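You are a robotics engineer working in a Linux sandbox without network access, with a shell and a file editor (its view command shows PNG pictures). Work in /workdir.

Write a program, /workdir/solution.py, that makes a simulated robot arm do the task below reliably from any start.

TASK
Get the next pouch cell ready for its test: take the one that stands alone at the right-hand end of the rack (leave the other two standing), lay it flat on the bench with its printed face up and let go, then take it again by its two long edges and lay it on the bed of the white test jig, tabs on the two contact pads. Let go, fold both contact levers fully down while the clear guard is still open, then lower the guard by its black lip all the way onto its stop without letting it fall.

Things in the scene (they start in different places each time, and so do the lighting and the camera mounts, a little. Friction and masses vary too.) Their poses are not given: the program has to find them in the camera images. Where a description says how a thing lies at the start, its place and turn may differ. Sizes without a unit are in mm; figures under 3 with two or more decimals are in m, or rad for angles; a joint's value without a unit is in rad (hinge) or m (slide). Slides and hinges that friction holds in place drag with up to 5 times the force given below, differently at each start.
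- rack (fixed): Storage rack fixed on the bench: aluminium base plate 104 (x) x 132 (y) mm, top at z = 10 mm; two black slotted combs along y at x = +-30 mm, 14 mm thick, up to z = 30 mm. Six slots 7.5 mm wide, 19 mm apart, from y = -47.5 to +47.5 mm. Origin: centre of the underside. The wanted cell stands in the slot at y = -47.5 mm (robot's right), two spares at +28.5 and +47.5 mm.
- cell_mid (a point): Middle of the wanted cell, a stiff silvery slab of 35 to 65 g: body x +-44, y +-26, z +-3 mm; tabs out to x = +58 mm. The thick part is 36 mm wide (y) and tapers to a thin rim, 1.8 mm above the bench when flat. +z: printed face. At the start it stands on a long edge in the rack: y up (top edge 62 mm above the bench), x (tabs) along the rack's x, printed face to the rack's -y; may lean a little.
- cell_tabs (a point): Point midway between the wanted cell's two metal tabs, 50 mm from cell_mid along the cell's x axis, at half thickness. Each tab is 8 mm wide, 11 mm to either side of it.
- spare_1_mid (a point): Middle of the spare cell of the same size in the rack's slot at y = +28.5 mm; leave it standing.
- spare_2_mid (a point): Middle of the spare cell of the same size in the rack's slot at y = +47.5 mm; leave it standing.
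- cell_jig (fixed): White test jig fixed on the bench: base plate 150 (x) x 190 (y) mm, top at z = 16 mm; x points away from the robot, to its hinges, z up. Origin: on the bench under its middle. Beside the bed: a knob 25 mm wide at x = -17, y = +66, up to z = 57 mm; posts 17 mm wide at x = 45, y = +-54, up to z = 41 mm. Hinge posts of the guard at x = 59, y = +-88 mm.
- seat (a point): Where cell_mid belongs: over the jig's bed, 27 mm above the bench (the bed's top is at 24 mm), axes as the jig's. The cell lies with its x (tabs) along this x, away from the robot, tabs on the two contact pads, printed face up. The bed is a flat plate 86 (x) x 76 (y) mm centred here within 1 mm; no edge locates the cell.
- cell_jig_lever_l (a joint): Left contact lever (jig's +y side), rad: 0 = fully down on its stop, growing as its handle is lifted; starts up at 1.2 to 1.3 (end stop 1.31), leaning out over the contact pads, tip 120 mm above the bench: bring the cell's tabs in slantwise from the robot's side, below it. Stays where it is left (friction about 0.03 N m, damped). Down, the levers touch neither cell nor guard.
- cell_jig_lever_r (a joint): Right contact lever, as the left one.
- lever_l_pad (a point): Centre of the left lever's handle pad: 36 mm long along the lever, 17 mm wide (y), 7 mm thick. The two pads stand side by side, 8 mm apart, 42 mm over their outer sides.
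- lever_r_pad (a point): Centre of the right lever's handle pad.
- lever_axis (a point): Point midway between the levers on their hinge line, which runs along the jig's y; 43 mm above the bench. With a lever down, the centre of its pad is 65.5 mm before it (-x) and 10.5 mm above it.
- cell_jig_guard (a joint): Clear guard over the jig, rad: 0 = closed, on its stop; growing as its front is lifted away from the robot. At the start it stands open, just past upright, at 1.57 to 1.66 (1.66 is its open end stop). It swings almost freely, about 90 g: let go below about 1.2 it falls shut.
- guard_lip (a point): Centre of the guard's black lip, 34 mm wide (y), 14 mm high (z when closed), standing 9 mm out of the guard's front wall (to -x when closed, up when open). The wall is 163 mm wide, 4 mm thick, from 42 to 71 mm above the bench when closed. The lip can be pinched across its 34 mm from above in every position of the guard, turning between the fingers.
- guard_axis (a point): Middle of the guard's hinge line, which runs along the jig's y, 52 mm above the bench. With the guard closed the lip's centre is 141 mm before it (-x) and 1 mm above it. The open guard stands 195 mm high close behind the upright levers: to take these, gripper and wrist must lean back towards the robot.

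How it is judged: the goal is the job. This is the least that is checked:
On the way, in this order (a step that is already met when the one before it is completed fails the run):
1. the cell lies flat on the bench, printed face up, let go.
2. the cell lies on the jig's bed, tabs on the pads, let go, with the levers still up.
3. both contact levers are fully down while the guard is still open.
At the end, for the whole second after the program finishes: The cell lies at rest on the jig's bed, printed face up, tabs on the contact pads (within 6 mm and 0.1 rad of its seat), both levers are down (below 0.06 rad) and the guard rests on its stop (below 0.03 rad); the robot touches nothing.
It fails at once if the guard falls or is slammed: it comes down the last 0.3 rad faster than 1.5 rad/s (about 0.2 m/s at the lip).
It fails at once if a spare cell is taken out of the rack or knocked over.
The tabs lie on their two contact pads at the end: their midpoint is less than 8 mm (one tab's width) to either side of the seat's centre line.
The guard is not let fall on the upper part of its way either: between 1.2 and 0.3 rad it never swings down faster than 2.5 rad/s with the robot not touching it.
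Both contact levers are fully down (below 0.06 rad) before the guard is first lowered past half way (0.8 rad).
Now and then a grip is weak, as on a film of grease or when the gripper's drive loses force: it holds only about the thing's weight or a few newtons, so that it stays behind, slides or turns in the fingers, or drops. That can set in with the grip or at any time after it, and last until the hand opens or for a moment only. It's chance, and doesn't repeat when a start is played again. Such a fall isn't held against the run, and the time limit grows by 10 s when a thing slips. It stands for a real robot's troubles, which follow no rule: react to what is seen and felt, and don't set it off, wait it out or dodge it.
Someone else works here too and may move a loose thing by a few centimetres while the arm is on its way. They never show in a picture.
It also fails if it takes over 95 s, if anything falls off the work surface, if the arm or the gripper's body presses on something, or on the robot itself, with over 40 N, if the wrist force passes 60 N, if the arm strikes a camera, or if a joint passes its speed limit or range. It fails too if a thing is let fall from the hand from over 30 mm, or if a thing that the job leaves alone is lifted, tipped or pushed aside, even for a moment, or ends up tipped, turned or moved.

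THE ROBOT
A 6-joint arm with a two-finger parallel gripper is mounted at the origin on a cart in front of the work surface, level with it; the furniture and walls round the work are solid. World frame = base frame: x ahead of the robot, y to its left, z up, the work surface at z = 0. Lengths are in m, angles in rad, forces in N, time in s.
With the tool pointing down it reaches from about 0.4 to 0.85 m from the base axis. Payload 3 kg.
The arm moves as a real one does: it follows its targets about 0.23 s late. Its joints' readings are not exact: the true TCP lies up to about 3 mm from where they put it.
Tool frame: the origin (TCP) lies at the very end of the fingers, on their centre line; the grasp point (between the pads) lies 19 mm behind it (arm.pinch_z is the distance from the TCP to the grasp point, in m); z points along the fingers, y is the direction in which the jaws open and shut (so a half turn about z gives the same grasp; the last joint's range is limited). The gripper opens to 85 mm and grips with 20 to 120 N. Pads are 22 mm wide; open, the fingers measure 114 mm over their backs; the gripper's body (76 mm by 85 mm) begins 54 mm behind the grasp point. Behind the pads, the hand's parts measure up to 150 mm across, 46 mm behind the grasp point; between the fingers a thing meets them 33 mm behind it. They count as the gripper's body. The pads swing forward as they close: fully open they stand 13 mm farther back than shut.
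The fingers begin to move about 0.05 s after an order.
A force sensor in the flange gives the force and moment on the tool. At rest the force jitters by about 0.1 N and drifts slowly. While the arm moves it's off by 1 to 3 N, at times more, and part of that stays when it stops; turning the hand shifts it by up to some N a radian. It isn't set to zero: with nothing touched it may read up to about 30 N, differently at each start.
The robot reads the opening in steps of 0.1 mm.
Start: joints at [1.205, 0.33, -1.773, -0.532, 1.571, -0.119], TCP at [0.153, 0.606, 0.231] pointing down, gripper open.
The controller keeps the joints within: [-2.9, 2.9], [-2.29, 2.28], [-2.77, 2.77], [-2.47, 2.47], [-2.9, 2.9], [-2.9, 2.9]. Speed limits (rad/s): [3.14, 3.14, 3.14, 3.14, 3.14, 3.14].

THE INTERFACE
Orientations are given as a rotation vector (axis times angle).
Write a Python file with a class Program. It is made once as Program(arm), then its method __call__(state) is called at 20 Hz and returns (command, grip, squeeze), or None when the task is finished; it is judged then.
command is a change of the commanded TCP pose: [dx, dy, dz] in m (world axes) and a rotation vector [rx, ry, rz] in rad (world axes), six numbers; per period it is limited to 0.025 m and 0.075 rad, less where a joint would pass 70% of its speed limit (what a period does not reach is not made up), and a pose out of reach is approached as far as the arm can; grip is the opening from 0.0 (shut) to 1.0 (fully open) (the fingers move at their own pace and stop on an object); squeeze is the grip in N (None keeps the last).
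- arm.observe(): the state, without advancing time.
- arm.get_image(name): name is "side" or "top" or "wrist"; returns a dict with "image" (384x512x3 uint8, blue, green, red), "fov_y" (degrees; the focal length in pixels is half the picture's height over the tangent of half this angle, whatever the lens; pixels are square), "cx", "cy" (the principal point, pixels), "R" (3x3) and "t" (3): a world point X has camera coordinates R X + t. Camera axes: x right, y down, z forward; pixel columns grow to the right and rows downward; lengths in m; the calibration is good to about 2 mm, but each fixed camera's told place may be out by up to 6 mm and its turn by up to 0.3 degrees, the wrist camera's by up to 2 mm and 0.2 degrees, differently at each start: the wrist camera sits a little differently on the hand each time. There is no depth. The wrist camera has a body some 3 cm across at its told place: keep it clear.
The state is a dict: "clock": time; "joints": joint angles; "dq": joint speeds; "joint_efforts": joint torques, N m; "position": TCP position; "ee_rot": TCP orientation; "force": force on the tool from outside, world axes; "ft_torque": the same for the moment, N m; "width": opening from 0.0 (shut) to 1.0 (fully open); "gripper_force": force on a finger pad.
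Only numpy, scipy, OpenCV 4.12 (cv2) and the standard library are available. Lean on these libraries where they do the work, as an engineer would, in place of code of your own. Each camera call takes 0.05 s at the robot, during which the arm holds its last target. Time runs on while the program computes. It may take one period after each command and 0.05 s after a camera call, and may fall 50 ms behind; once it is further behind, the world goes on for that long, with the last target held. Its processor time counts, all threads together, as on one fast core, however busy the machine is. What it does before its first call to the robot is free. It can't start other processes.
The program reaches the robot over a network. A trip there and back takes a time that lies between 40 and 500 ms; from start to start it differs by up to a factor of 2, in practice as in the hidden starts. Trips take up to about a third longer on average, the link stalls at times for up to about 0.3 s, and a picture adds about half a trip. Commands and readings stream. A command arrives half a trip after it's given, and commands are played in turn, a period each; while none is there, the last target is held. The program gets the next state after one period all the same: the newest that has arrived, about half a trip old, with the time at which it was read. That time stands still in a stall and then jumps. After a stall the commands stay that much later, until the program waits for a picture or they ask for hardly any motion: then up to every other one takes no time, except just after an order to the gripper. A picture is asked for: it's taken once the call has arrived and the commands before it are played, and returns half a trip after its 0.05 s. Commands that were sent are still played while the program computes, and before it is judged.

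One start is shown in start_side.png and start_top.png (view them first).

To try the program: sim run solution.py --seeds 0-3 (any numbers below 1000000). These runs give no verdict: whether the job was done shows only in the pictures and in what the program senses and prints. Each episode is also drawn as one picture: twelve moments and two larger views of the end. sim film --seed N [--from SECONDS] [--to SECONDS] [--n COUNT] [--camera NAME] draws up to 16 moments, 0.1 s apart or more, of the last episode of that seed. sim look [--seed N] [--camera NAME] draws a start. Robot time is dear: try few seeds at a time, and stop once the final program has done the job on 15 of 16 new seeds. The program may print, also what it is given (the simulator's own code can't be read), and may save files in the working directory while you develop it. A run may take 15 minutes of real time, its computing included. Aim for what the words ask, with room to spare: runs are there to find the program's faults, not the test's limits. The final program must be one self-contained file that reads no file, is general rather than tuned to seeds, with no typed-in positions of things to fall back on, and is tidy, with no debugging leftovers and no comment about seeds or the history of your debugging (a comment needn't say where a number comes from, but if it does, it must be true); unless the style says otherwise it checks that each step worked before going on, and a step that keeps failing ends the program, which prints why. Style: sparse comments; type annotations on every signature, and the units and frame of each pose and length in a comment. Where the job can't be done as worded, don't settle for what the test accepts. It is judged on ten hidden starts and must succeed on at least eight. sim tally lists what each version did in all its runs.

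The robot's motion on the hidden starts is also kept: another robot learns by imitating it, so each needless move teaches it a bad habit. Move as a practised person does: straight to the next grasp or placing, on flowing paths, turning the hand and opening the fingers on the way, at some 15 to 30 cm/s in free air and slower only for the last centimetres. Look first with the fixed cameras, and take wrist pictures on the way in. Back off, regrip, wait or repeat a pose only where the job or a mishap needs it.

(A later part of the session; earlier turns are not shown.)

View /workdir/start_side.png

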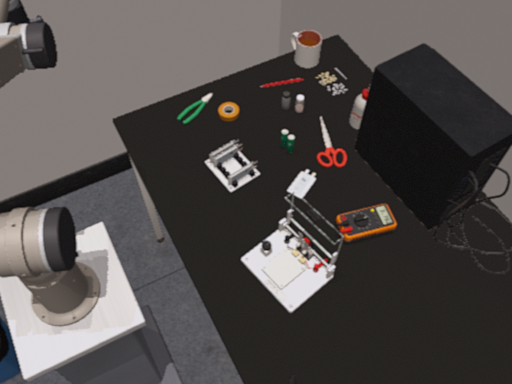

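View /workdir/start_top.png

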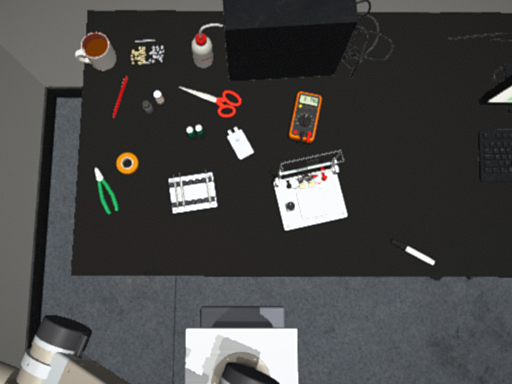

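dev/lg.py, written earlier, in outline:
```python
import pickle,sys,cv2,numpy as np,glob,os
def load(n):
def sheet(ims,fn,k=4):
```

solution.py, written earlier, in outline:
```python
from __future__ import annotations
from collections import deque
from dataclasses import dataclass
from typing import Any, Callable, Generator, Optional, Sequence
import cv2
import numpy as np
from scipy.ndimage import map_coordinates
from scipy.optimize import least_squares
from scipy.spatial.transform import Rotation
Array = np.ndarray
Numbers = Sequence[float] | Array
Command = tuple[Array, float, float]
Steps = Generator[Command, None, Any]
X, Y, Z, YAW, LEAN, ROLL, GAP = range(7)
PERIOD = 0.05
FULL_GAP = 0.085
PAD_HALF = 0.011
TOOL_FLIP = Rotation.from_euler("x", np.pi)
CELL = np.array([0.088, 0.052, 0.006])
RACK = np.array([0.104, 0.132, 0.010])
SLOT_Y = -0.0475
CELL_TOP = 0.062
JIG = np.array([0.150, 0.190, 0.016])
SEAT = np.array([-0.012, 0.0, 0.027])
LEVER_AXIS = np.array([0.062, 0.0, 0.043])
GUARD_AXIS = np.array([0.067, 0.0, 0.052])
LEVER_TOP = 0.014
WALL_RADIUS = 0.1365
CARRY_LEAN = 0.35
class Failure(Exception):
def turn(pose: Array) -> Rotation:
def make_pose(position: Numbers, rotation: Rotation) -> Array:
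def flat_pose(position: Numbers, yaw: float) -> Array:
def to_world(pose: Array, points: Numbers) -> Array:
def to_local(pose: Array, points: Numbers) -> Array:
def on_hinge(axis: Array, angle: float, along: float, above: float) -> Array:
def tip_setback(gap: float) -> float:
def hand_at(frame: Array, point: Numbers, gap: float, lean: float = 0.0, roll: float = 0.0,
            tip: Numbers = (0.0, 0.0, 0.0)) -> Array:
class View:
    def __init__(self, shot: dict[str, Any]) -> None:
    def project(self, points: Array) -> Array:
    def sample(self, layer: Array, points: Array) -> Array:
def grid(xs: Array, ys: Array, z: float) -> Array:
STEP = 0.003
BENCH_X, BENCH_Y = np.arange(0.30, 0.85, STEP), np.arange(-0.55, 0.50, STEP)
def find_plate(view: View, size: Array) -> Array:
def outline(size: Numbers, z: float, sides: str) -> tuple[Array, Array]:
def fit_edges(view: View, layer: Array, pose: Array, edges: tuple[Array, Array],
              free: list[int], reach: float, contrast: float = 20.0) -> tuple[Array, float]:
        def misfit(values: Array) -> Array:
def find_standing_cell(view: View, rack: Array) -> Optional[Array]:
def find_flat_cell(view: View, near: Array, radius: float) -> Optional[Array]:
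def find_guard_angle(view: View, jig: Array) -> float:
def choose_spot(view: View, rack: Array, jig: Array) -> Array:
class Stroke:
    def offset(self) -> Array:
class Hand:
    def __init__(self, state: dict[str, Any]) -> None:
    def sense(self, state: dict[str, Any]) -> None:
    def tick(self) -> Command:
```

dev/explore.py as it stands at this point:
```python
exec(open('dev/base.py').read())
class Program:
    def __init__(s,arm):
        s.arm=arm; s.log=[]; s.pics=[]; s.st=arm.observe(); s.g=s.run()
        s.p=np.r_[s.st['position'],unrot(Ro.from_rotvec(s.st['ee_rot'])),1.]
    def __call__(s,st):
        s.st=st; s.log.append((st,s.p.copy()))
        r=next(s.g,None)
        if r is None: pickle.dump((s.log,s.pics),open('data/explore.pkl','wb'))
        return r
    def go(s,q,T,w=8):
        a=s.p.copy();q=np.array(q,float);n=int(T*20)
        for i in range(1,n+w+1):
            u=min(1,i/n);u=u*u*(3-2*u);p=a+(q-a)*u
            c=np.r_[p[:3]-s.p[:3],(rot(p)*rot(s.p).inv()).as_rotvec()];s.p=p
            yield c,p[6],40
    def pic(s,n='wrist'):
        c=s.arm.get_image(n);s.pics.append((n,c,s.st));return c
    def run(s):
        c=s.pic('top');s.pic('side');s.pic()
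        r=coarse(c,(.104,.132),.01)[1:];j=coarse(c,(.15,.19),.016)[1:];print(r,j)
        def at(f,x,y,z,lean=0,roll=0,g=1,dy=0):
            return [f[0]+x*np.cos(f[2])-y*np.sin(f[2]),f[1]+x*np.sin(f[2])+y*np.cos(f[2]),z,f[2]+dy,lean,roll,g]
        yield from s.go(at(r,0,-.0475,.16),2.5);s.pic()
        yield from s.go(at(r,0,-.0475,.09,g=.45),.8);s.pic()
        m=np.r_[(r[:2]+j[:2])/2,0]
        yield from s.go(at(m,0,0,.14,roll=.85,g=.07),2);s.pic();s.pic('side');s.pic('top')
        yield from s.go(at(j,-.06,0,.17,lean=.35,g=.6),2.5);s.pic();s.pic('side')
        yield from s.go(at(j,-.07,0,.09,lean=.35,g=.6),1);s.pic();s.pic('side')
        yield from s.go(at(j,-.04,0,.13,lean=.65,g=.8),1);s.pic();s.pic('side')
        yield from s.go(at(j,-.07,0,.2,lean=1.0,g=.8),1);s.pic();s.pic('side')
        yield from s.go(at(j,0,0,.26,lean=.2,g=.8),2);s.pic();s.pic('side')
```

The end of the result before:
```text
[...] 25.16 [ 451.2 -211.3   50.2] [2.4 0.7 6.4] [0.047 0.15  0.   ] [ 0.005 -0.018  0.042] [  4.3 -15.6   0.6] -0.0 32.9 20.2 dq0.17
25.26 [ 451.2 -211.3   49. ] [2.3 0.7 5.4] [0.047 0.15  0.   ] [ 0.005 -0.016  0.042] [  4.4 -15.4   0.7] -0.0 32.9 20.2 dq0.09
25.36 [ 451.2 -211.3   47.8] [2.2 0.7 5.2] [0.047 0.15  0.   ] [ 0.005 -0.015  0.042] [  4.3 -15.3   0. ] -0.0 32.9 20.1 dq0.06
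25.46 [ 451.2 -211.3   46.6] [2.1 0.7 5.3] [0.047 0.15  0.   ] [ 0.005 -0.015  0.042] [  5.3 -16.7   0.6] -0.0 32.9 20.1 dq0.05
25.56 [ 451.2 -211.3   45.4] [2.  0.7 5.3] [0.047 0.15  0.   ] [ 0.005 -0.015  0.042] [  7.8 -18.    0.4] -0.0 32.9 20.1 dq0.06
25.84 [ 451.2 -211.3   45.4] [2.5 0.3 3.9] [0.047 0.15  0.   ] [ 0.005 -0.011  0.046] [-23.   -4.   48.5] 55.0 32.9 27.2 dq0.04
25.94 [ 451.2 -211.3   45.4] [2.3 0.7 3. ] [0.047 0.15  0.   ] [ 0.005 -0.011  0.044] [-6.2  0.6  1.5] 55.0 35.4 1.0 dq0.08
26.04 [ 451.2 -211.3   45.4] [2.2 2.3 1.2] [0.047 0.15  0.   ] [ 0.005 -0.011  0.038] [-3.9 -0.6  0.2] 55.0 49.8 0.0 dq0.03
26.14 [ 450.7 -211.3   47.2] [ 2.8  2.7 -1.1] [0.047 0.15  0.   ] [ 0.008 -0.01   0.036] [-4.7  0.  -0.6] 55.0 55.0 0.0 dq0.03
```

```bash
cd /workdir; cat > dev/cal.py <<'E'
import sys; sys.path.insert(0,'dev')
from lg import *
from solution import *
def pad_edges():
    P=[];N=[]
    back=tip_setback(FULL_GAP)
    for s in (1,-1):
        for x in np.linspace(-.008,.008,10): P.append([x,s*.0425,back]);N.append([0,0,-1])
        for z in np.linspace(.003,.022,10): P.append([-.011,s*.0425,back+z]);N.append([-1,0,0])
        for y in np.linspace(.0430,.0442,4): P.append([.011,s*y,back]);N.append([0,0,-1])
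    return np.array(P),np.array(N)
def cal(c,st,free=[X,Y,Z]):
    v=View(c);h=Hand(st).pose
    p,sup=fit_edges(v,-v.grey,h,pad_edges(),free,10)
    return v.rotation@(p[:3]-h[:3]),to_local(h,p[:3]),sup
if __name__=='__main__':
    for f in sorted(glob.glob('data/start*')):
        d=pickle.load(open(f,'rb'));print(*cal(d['wrist'],d['st'])[1:],*cal(d['wrist'],d['st'],[X,Y])[1:])
    log,pics=pickle.load(open('data/explore.pkl','rb'));sh,l,_=cal(pics[2][1],pics[2][2]);print(l)
    S,P=load('165880197');jig=flat_pose([.5333,-.2075,-.0016],.0466)
    out=[]
    for i in (10,11,12,13,14,15):
        v=View(P[i][1]);v.shift=v.shift+sh
        j,sup=fit_edges(v,v.grey,jig,outline(JIG,JIG[2],'nlr'),[X,Y,Z,YAW] if i in(12,14,15) else [Y,YAW],6);print(i,j,sup)
        j=j if i in(12,14,15) else flat_pose([*j[:3]],j[3])
        im=cv2.resize(((v.image/255.)**.6*255).astype('u1'),None,fx=2,fy=2,interpolation=cv2.INTER_CUBIC)
        def line(A,col): cv2.polylines(im,[((v.project(to_world(j,np.array(A)))*2+.5)*8).astype('i4')],True,col,1,cv2.LINE_AA,3)
        a=1.628 if i<14 else 0
        yv=np.array([0,1,0])
        line([on_hinge(GUARD_AXIS,a,.1365,n)+yv*y for y,n in((-.0815,-.01),(.0815,-.01),(.0815,.019),(-.0815,.019))],(0,255,255))
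        line([on_hinge(GUARD_AXIS,a,.1455,n)+yv*y for y,n in((-.017,-.006),(.017,-.006),(.017,.008),(-.017,.008))],(0,0,255))
        for s in(1,-1): line([on_hinge(LEVER_AXIS,0,u,.014)+yv*y*s for y,u in((.004,.0475),(.021,.0475),(.021,.0835),(.004,.0835))],(255,255,0))
        line([SEAT+[x,y,0] for x,y in((-.044,-.026),(.044,-.026),(.044,.026),(-.044,.026))],(0,255,0))
        out.append(im)
    sheet([out[0]]+out[2:5],'pics/a.png',2)
E
python3 dev/cal.py
```

View /workdir/pics/a.png

```text
[ 0.0149 -0.0007  0.0195] 0.0 [-0.0026  0.0004 -0.    ] 0.4166666666666667
[ 0.0005 -0.0052  0.0022] 0.0 [-0.0013 -0.0052 -0.    ] 0.0
[-0.1031  0.0578 -0.0693] 0.25 [-0.0009 -0.0069 -0.    ] 0.0
[-0.0266 -0.0083 -0.0308] 0.0 [-0.0026 -0.0101 -0.    ] 0.0
[-0.0089 -0.0066 -0.0106] 0.0 [-0.0005 -0.0064  0.    ] 0.0
[-0.0026 -0.0077 -0.003 ] 0.0 [-0.0003 -0.0075  0.    ] 0.0
[-0.0174 -0.0064 -0.0198] 0.0 [-0.0019 -0.0075 -0.    ] 0.0
[ 0.0126 -0.0032  0.0167] 0.0 [-0.0013 -0.0014 -0.    ] 0.1875
[ 0.0149 -0.0007  0.0195]
10 [ 0.5333 -0.2075 -0.0016  0.0466  0.      0.    ] 0.0
11 [ 0.5333 -0.2075 -0.0016  0.0466  0.      0.    ] 0.0
12 [ 0.5283 -0.2125 -0.0017  0.0398  0.      0.    ] 0.5555555555555556
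13 [ 0.5333 -0.2122 -0.0016  0.0418  0.      0.    ] 0.18055555555555555
14 [ 0.5171 -0.199  -0.0584  0.0422  0.      0.    ] 0.2638888888888889
15 [ 0.5419 -0.2385  0.0706  0.0041  0.      0.    ] 0.375
```

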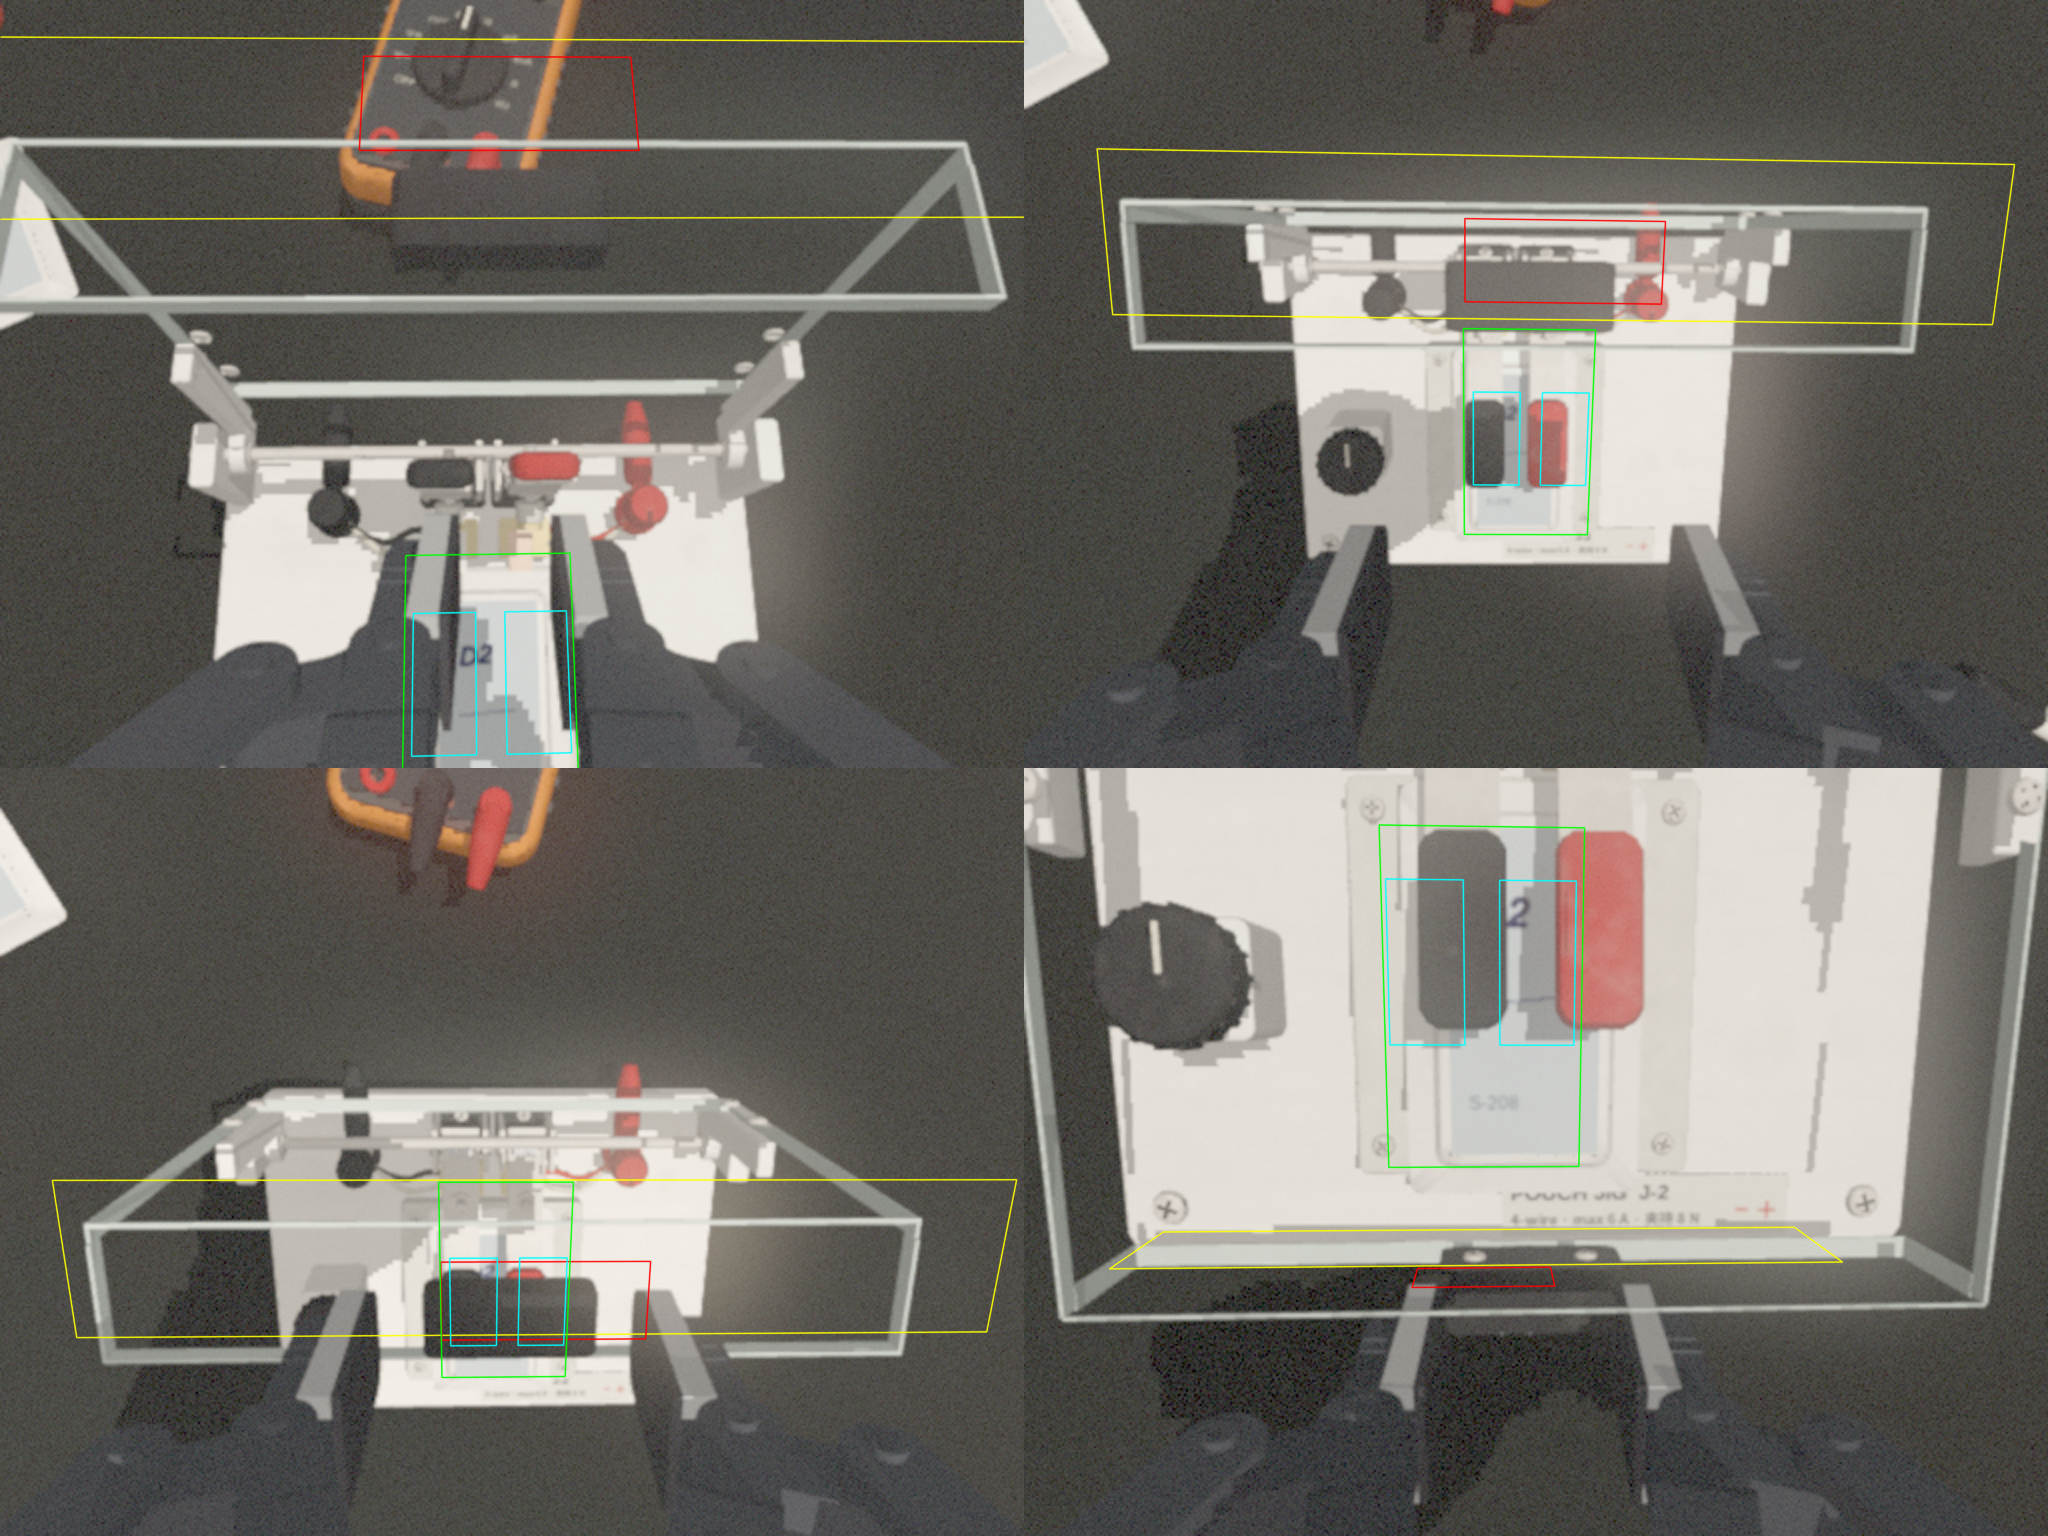

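```bash
cd /workdir; python3 - <<'E'
s=open('dev/cal.py').read()
s=s.replace("back]);N.append([0,0,-1])\n        for z","back]);N.append([0,-s,0])\n        for z").replace("N.append([-1,0,0])","N.append([0,-s,0])").replace("back]);N.append([0,0,-1])\n    return","back]);N.append([1,0,0])\n    return")
s=s.replace("""j,sup=fit_edges(v,v.grey,jig,outline(JIG,JIG[2],'nlr'),[X,Y,Z,YAW] if i in(12,14,15) else [Y,YAW],6);print(i,j,sup)""","""j,sup=fit_edges(v,v.grey,jig,outline(JIG,JIG[2],'nlr'),[X,Y,YAW],6);print(i,j,sup);j=jig""")
s=s.replace("    out=[]\n","""    v=View(P[7][1]);v.shift=v.shift+sh;jig,sup=fit_edges(v,v.grey,jig,outline(JIG,JIG[2],'nlr'),[X,Y,Z,YAW],6);print(jig,sup)
    out=[]\n""").replace("cal(pics[2][1],pics[2][2])","cal(pics[2][1],pics[2][2],[X,Y])")
open('dev/cal.py','w').write(s)
E
python3 dev/cal.py
```

View /workdir/pics/a.png

```text
[-0.0011 -0.      0.0023] 0.5833333333333334 [ 0.0081 -0.0001  0.    ] 0.3333333333333333
[-0.0003 -0.0014  0.0027] 0.5833333333333334 [-0.0021 -0.0007 -0.    ] 0.4375
[-0.0017 -0.0017  0.0023] 0.9583333333333334 [-0.0029 -0.0013 -0.    ] 0.5208333333333334
[-0.0016 -0.002   0.0024] 0.875 [-0.003  -0.0013 -0.    ] 0.5208333333333334
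[ 0.001  -0.0021  0.0022] 0.5833333333333334 [-0.0003 -0.0015 -0.    ] 0.5833333333333334
[ 0.002  -0.0025  0.0029] 0.5833333333333334 [ 0.0005 -0.002   0.    ] 0.5625
[-0.001  -0.0018  0.0029] 0.7083333333333334 [-0.0027 -0.0009 -0.    ] 0.5
[-0.0005 -0.0009  0.0024] 0.5833333333333334 [-0.0017 -0.0003 -0.    ] 0.3125
[ 0.0081 -0.0001  0.    ]
[ 0.5338 -0.2068 -0.0044  0.0456  0.      0.    ] 0.5972222222222222
10 [ 0.5428 -0.2074 -0.0044  0.0483  0.      0.    ] 0.2916666666666667
11 [ 0.5963 -0.2047 -0.0044  0.0487  0.      0.    ] 0.3055555555555556
12 [ 0.5416 -0.2073 -0.0044  0.0446  0.      0.    ] 0.4027777777777778
13 [ 0.562  -0.2059 -0.0044  0.0404  0.      0.    ] 0.4305555555555556
14 [ 0.5306 -0.2064 -0.0044  0.0446  0.      0.    ] 0.3472222222222222
15 [ 0.5309 -0.2076 -0.0044  0.0481  0.      0.    ] 0.375
```

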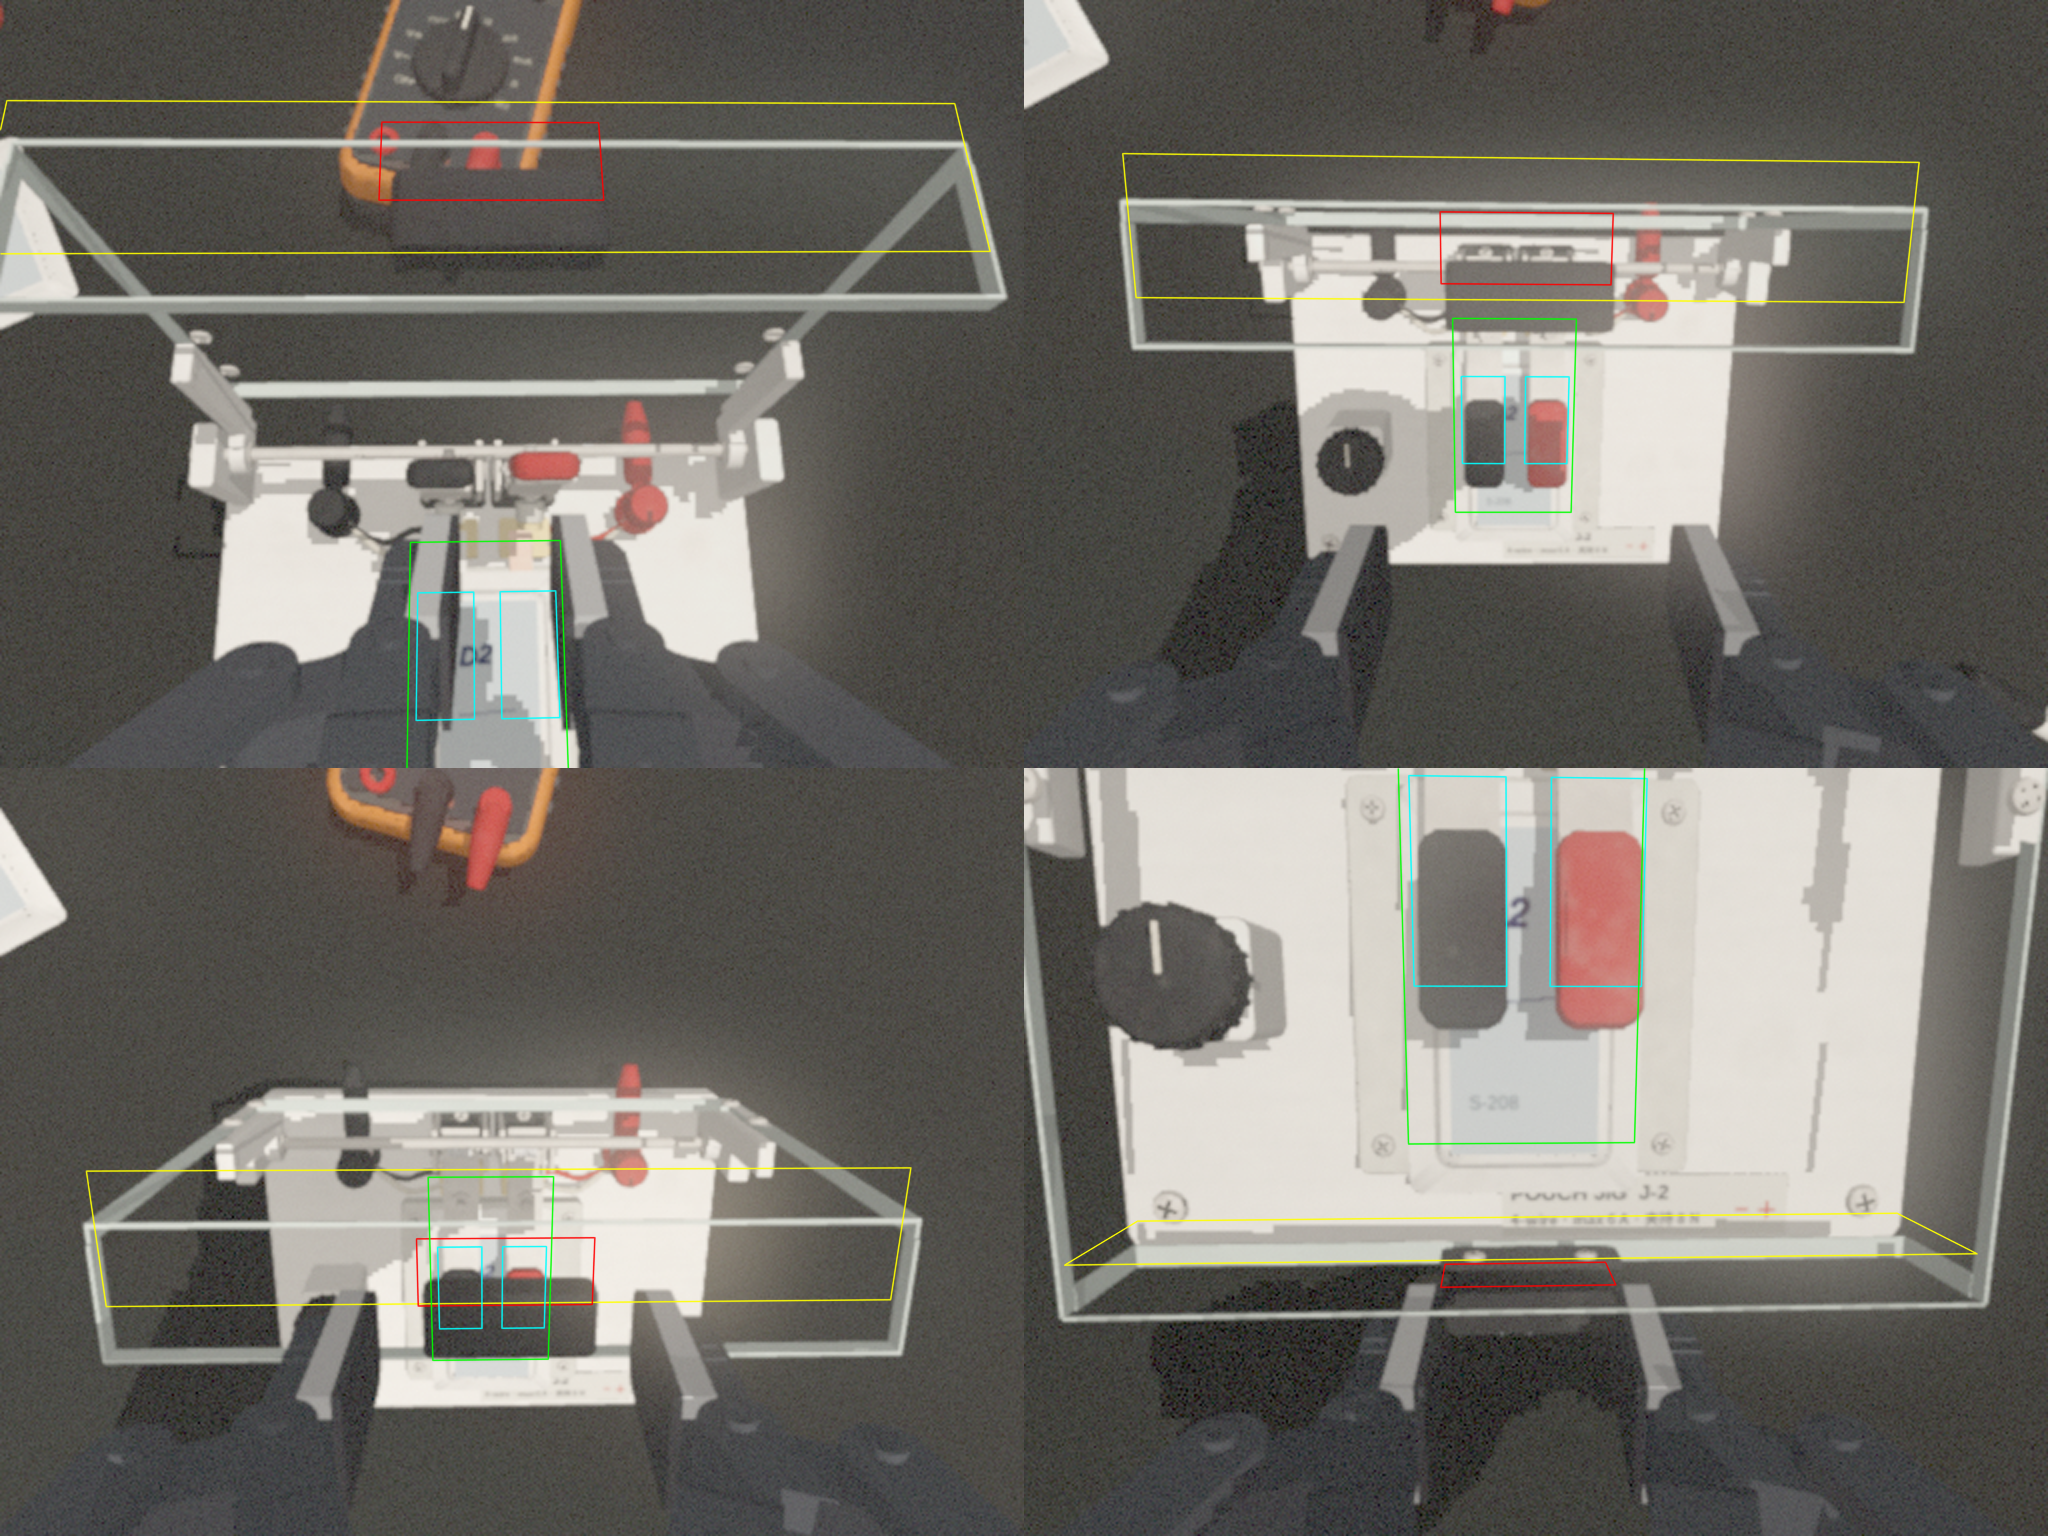

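```bash
cd /workdir; python3 - <<'E'
s=open('dev/explore.py').read()
i=s.index("        yield from s.go(at(r,0,-.0475,.16)")
s=s[:i]+"""        for k,(dy,z) in enumerate(((1.6,.11),(.5,.1),(-.5,.1),(-1.5,.1),(-1.5,.2),(0,.2),(1.5,.2))):
            yield from s.go(at(r,-.015*np.cos(dy),-.015*np.sin(dy),z,dy=dy),2.2 if k==0 else 1.7,12);s.pic()
"""
open('dev/spin.py','w').write(s.replace('explore.pkl','spin.pkl'))
E
sim run dev/spin.py --seeds 1
cat > dev/he.py <<'E'
import sys; sys.path.insert(0,'dev')
from lg import *
from solution import *
log,pics=pickle.load(open('data/spin.pkl','rb'));W=[(c,st) for n,c,st in pics if n=='wrist'][1:]
rack=flat_pose([.5016,.2189,-.001],-.0962)
obs=[]
for c,st in W:
    v=View(c);Pn,N=outline(RACK,RACK[2],'fnlr');r,sup=fit_edges(v,v.grey,rack,(Pn,N),[X,Y,Z,YAW],10);print(r,sup)
    cam=to_local(r,-v.rotation.T@v.shift);keep=((cam-Pn)*N).sum(1)<0
    px=v.project(to_world(r,Pn));a=v.project(to_world(r,Pn+.001*N))-px;a/=np.linalg.norm(a,axis=1)[:,None]
    t=np.arange(-4,4.01,.125);rays=px[:,None]+a[:,None]*t[:,None];pr=map_coordinates(v.grey,[rays[...,1],rays[...,0]],order=1);d=pr[:,:-16]-pr[:,16:]
    keep&=(d.max(1)>70)&(pr[:,-1]<70);obs.append((v,Pn[keep],(px+a*t[d.argmax(1)+8,None])[keep],a[keep]))
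for name,free in (('t',[4,5,6]),('t+r',[4,5,6,7,8,9]),('t+r+k',[4,5,6,7,8,9,10]),('t+r+k+f',[4,5,6,7,8,9,10,11])):
    free=[0,1,2,3,12]+[f for f in free if f!=6]
    p=np.r_[rack[:4],np.zeros(9)]
    def res(x):
        p[free]=x;o=[]
        for v,Pn,E,a in obs:
            q=Rotation.from_rotvec(p[7:10]).apply(to_world(np.r_[p[:4],0,0],Pn)@v.rotation.T+v.shift)+p[4:7]
            u=q[:,:2]/q[:,2:];u=u*(1+p[10]*(u**2).sum(1,keepdims=True))*v.focal*(1+p[11])+v.centre
            o.append(((u-E)*a).sum(1)+p[12])
        return np.concatenate(o)
    r=least_squares(res,p[free],loss='cauchy',f_scale=.3,x_scale='jac');res(r.x)
    q=np.array([0,.033,.162]);print(name,p,np.median(abs(r.fun)),'shift at tip',Rotation.from_rotvec(p[7:10]).apply(q)+p[4:7]-q)
E
python3 dev/he.py
```

```text
seed 1: ran (19.8 s, 0.07 s of it while the program computed)
  peaks (forces smoothed over 0.04 s; joint_speed as a share of its limit): {'wrist_N': 0.81, 'joint_speed': 0.42}
  printed:
    [ 0.498  0.227 -0.09 ] [ 0.531 -0.199  0.03 ]
seed 1 drawn, picture: /workdir/pics/film_11_1.png
1 run
[ 0.5011  0.2185 -0.0014 -0.0962  0.      0.    ] 0.7083333333333334
[ 0.5016  0.2185 -0.0008 -0.0966  0.      0.    ] 0.6770833333333334
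[ 0.5018  0.2183 -0.0013 -0.0947  0.      0.    ] 0.8333333333333334
[ 0.5017  0.2181 -0.0013 -0.095   0.      0.    ] 0.6979166666666666
[ 0.5015  0.2177 -0.0013 -0.095   0.      0.    ] 0.9791666666666666
[ 0.5011  0.2183 -0.0009 -0.0955  0.      0.    ] 0.78125
[ 0.498   0.2188  0.0162 -0.092   0.      0.    ] 0.7291666666666666
t [ 0.5014  0.2181 -0.0012 -0.0952 -0.0003 -0.0001  0.      0.      0.      0.      0.      0.     -0.0448] 0.24313297811970314 shift at tip [-0.0003 -0.0001  0.    ]
t+r [ 0.5014  0.2181 -0.0015 -0.0984 -0.0012  0.0007  0.      0.0029  0.0035 -0.0022  0.      0.      0.0732] 0.21681093865246287 shift at tip [-0.0005  0.0003  0.0001]
t+r+k [ 0.5014  0.2181 -0.0017 -0.0989 -0.0012  0.0008  0.      0.0027  0.0037 -0.0026  0.0076  0.      0.0791] 0.2296894106967377 shift at tip [-0.0006  0.0003  0.0001]
t+r+k+f [ 0.5013  0.2181 -0.0032 -0.101  -0.0014  0.0008  0.      0.0008  0.0043 -0.0046  0.0057  0.0104 -0.3119] 0.22868259109682854 shift at tip [-0.0005  0.0007  0.    ]
```

```bash
cd /workdir; sed -i 's/;print(l)$/;sh=np.array([-.0005,.0003,0])/' dev/cal.py; python3 dev/cal.py | tail -7
```

View /workdir/pics/a.png

```text
[ 0.5337 -0.208  -0.0017  0.046   0.      0.    ] 0.7222222222222222
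10 [ 0.5305 -0.2082 -0.0017  0.0399  0.      0.    ] 0.2638888888888889
11 [ 0.5756 -0.2063 -0.0017  0.0418  0.      0.    ] 0.4444444444444444
12 [ 0.5316 -0.2077 -0.0017  0.0412  0.      0.    ] 0.8611111111111112
13 [ 0.5306 -0.2078 -0.0017  0.0407  0.      0.    ] 0.6944444444444444
14 [ 0.5297 -0.2079 -0.0017  0.0467  0.      0.    ] 0.7361111111111112
15 [ 0.5333 -0.2074 -0.0017  0.0461  0.      0.    ] 0.7777777777777778
```

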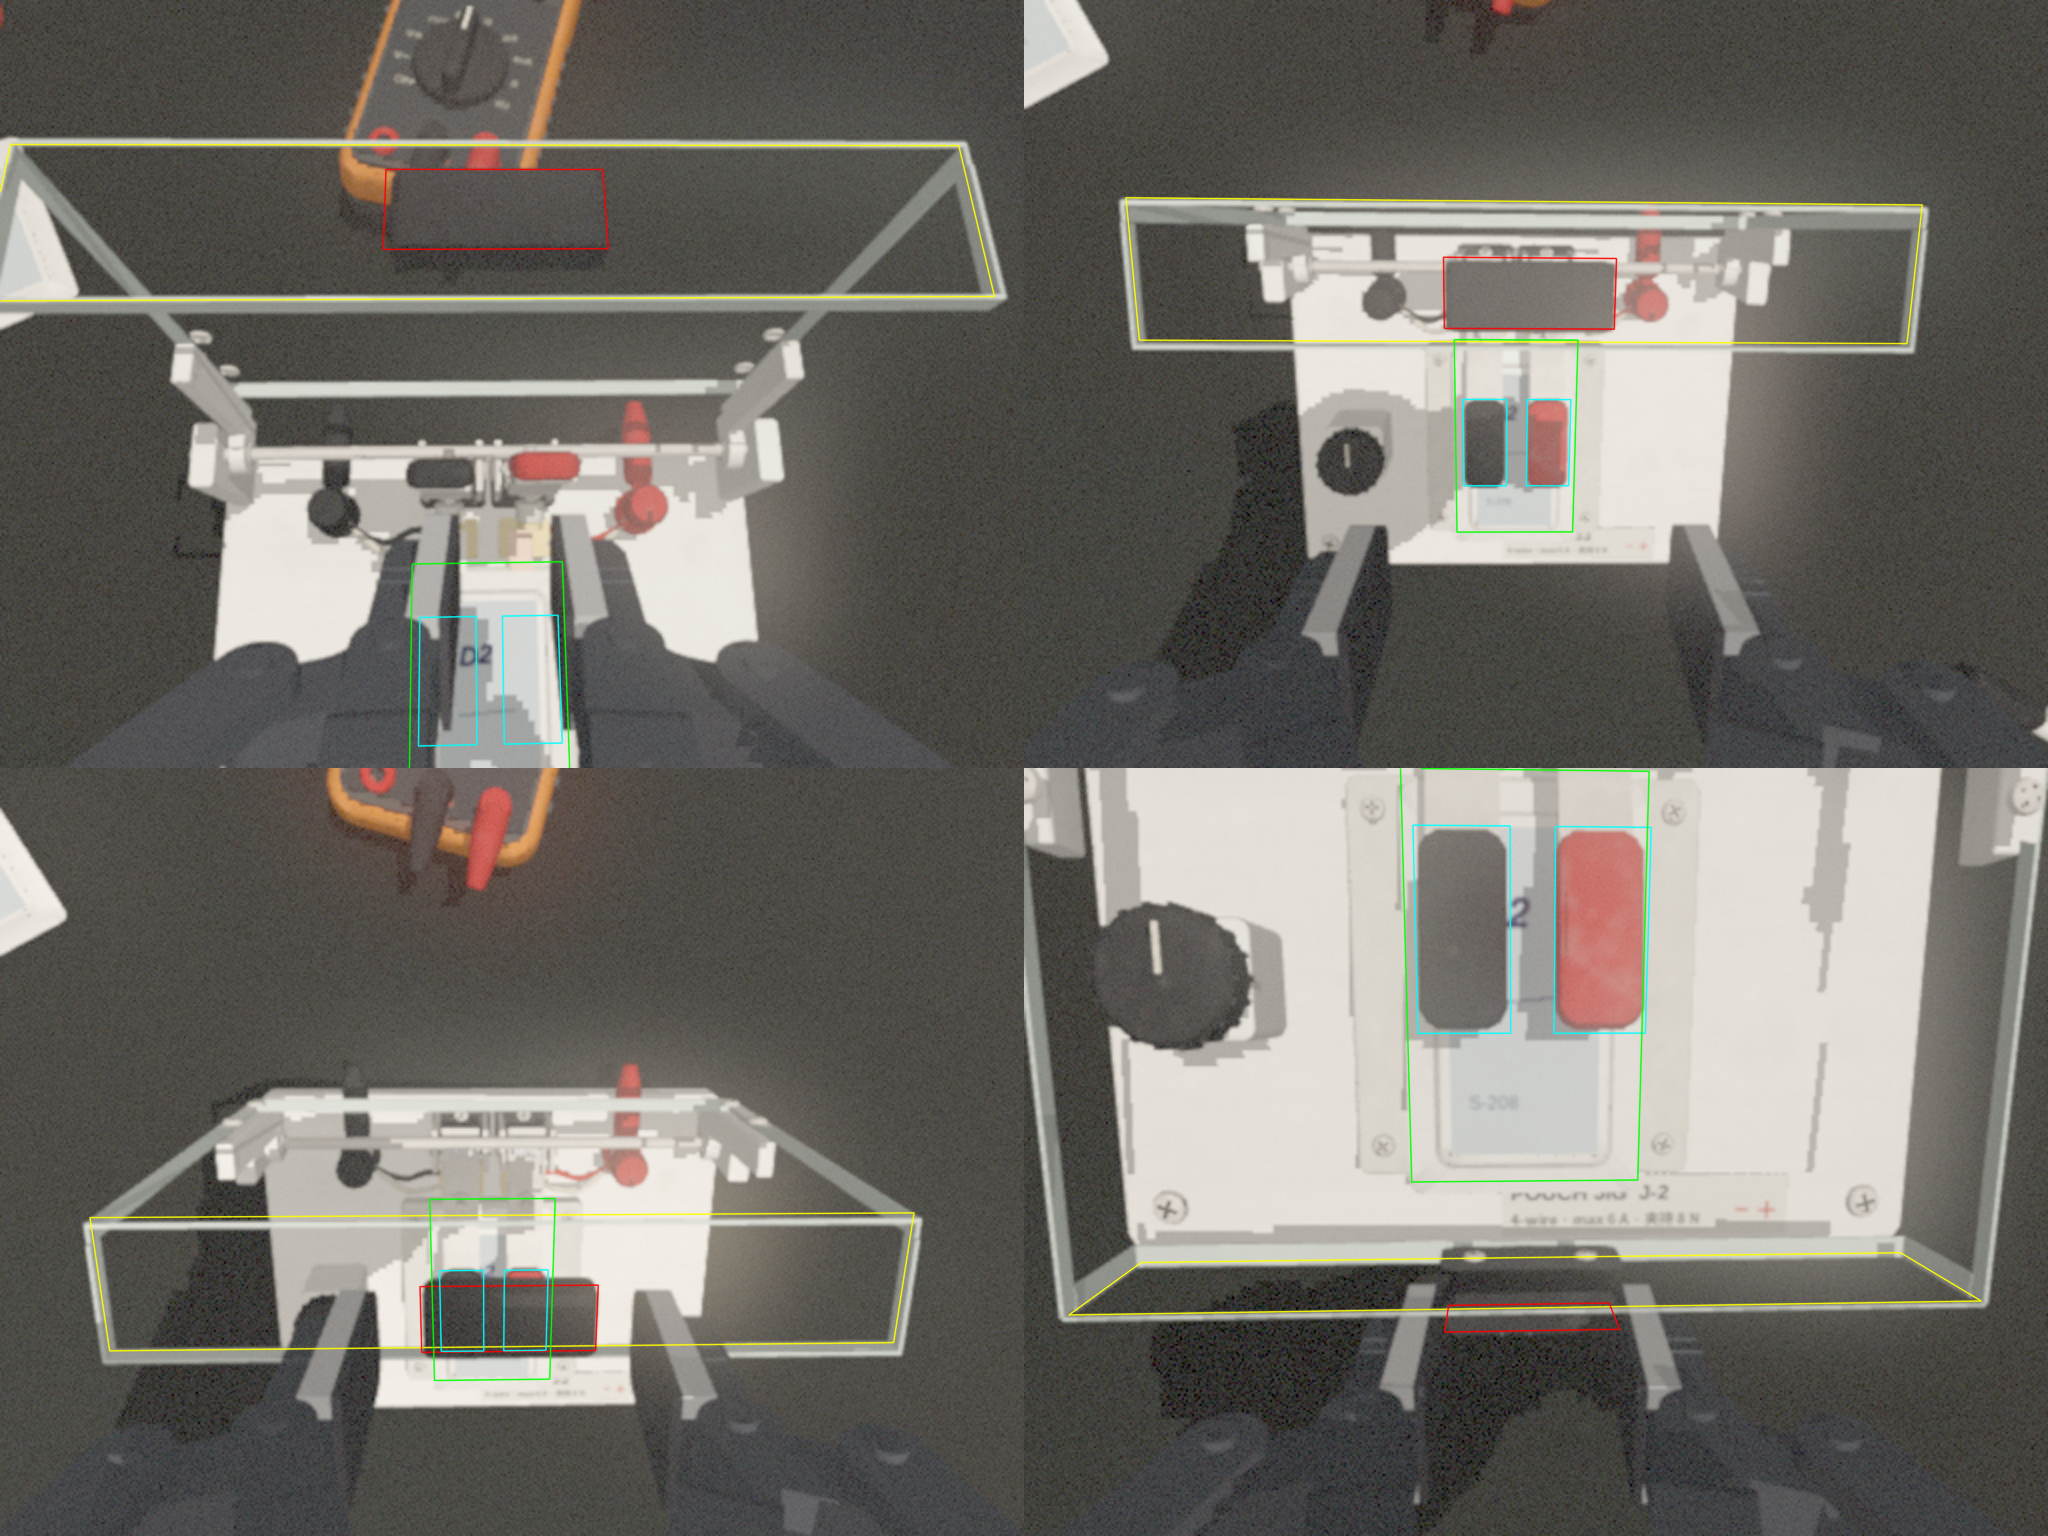

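```bash
cd /workdir; cat > dev/lab.py <<'E'
import sys; sys.path.insert(0,'dev')
from lg import *
from solution import *
S,P=load('165880197')
def chroma(v):
    b=cv2.GaussianBlur(v.image.astype('f4'),(0,0),1.2);return 400*(b[...,0]-b[...,2])/(b[...,0]+b[...,2]+60)
o=[]
v=View(P[5][1]);c=find_flat_cell(v,np.array([.557,-.007,0]),.03)
G=grid(np.arange(.065,-.055,-.00025),np.arange(.035,-.035,-.00025),.003)
im=v.sample(v.image,to_world(c,G));ch=v.sample(chroma(v),to_world(c,G))
pr=ch[:,110:170].mean(1);print(G[np.diff(pr)[90:].argmax()+90,0,0],G[np.diff(pr)[90:].argmin()+90,0,0]);pr=ch[200:330].mean(0);print(G[0,np.diff(pr).argmax(),1],G[0,np.diff(pr).argmin(),1]);print(pr[::8])
sheet([np.clip(chroma(View(P[i][1]))*3+128,0,255).astype('u1') for i in (5,7,9,10)],'pics/a.png',2)
E
python3 dev/lab.py; sim run --help >/dev/null; sed -i 's/x/x/' solution.py
```

View /workdir/pics/a.png

```text
flat [ 0.557  -0.0072  0.003  -0.442   0.      0.    ] 0.8020833333333334 (52.59355163574219, 90.06773376464844)
-0.044000000000000095 -0.034750000000000086
0.015999999999999986 -0.016250000000000042
[-17.5868 -16.5631 -16.8496 -16.952  -17.5586 -15.6941 -14.4362 -14.4284 -16.0444 -13.4764  -1.077    0.0575   0.1667   1.7415   1.4159   1.489    1.2058   1.3464   0.437    0.2323   0.2242   0.2068
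  -0.0295  -0.1474  -0.175   -0.5322 -11.606  -15.3528 -14.567  -15.2255 -16.3017 -16.4872 -17.4257 -17.8236 -18.2526]
```

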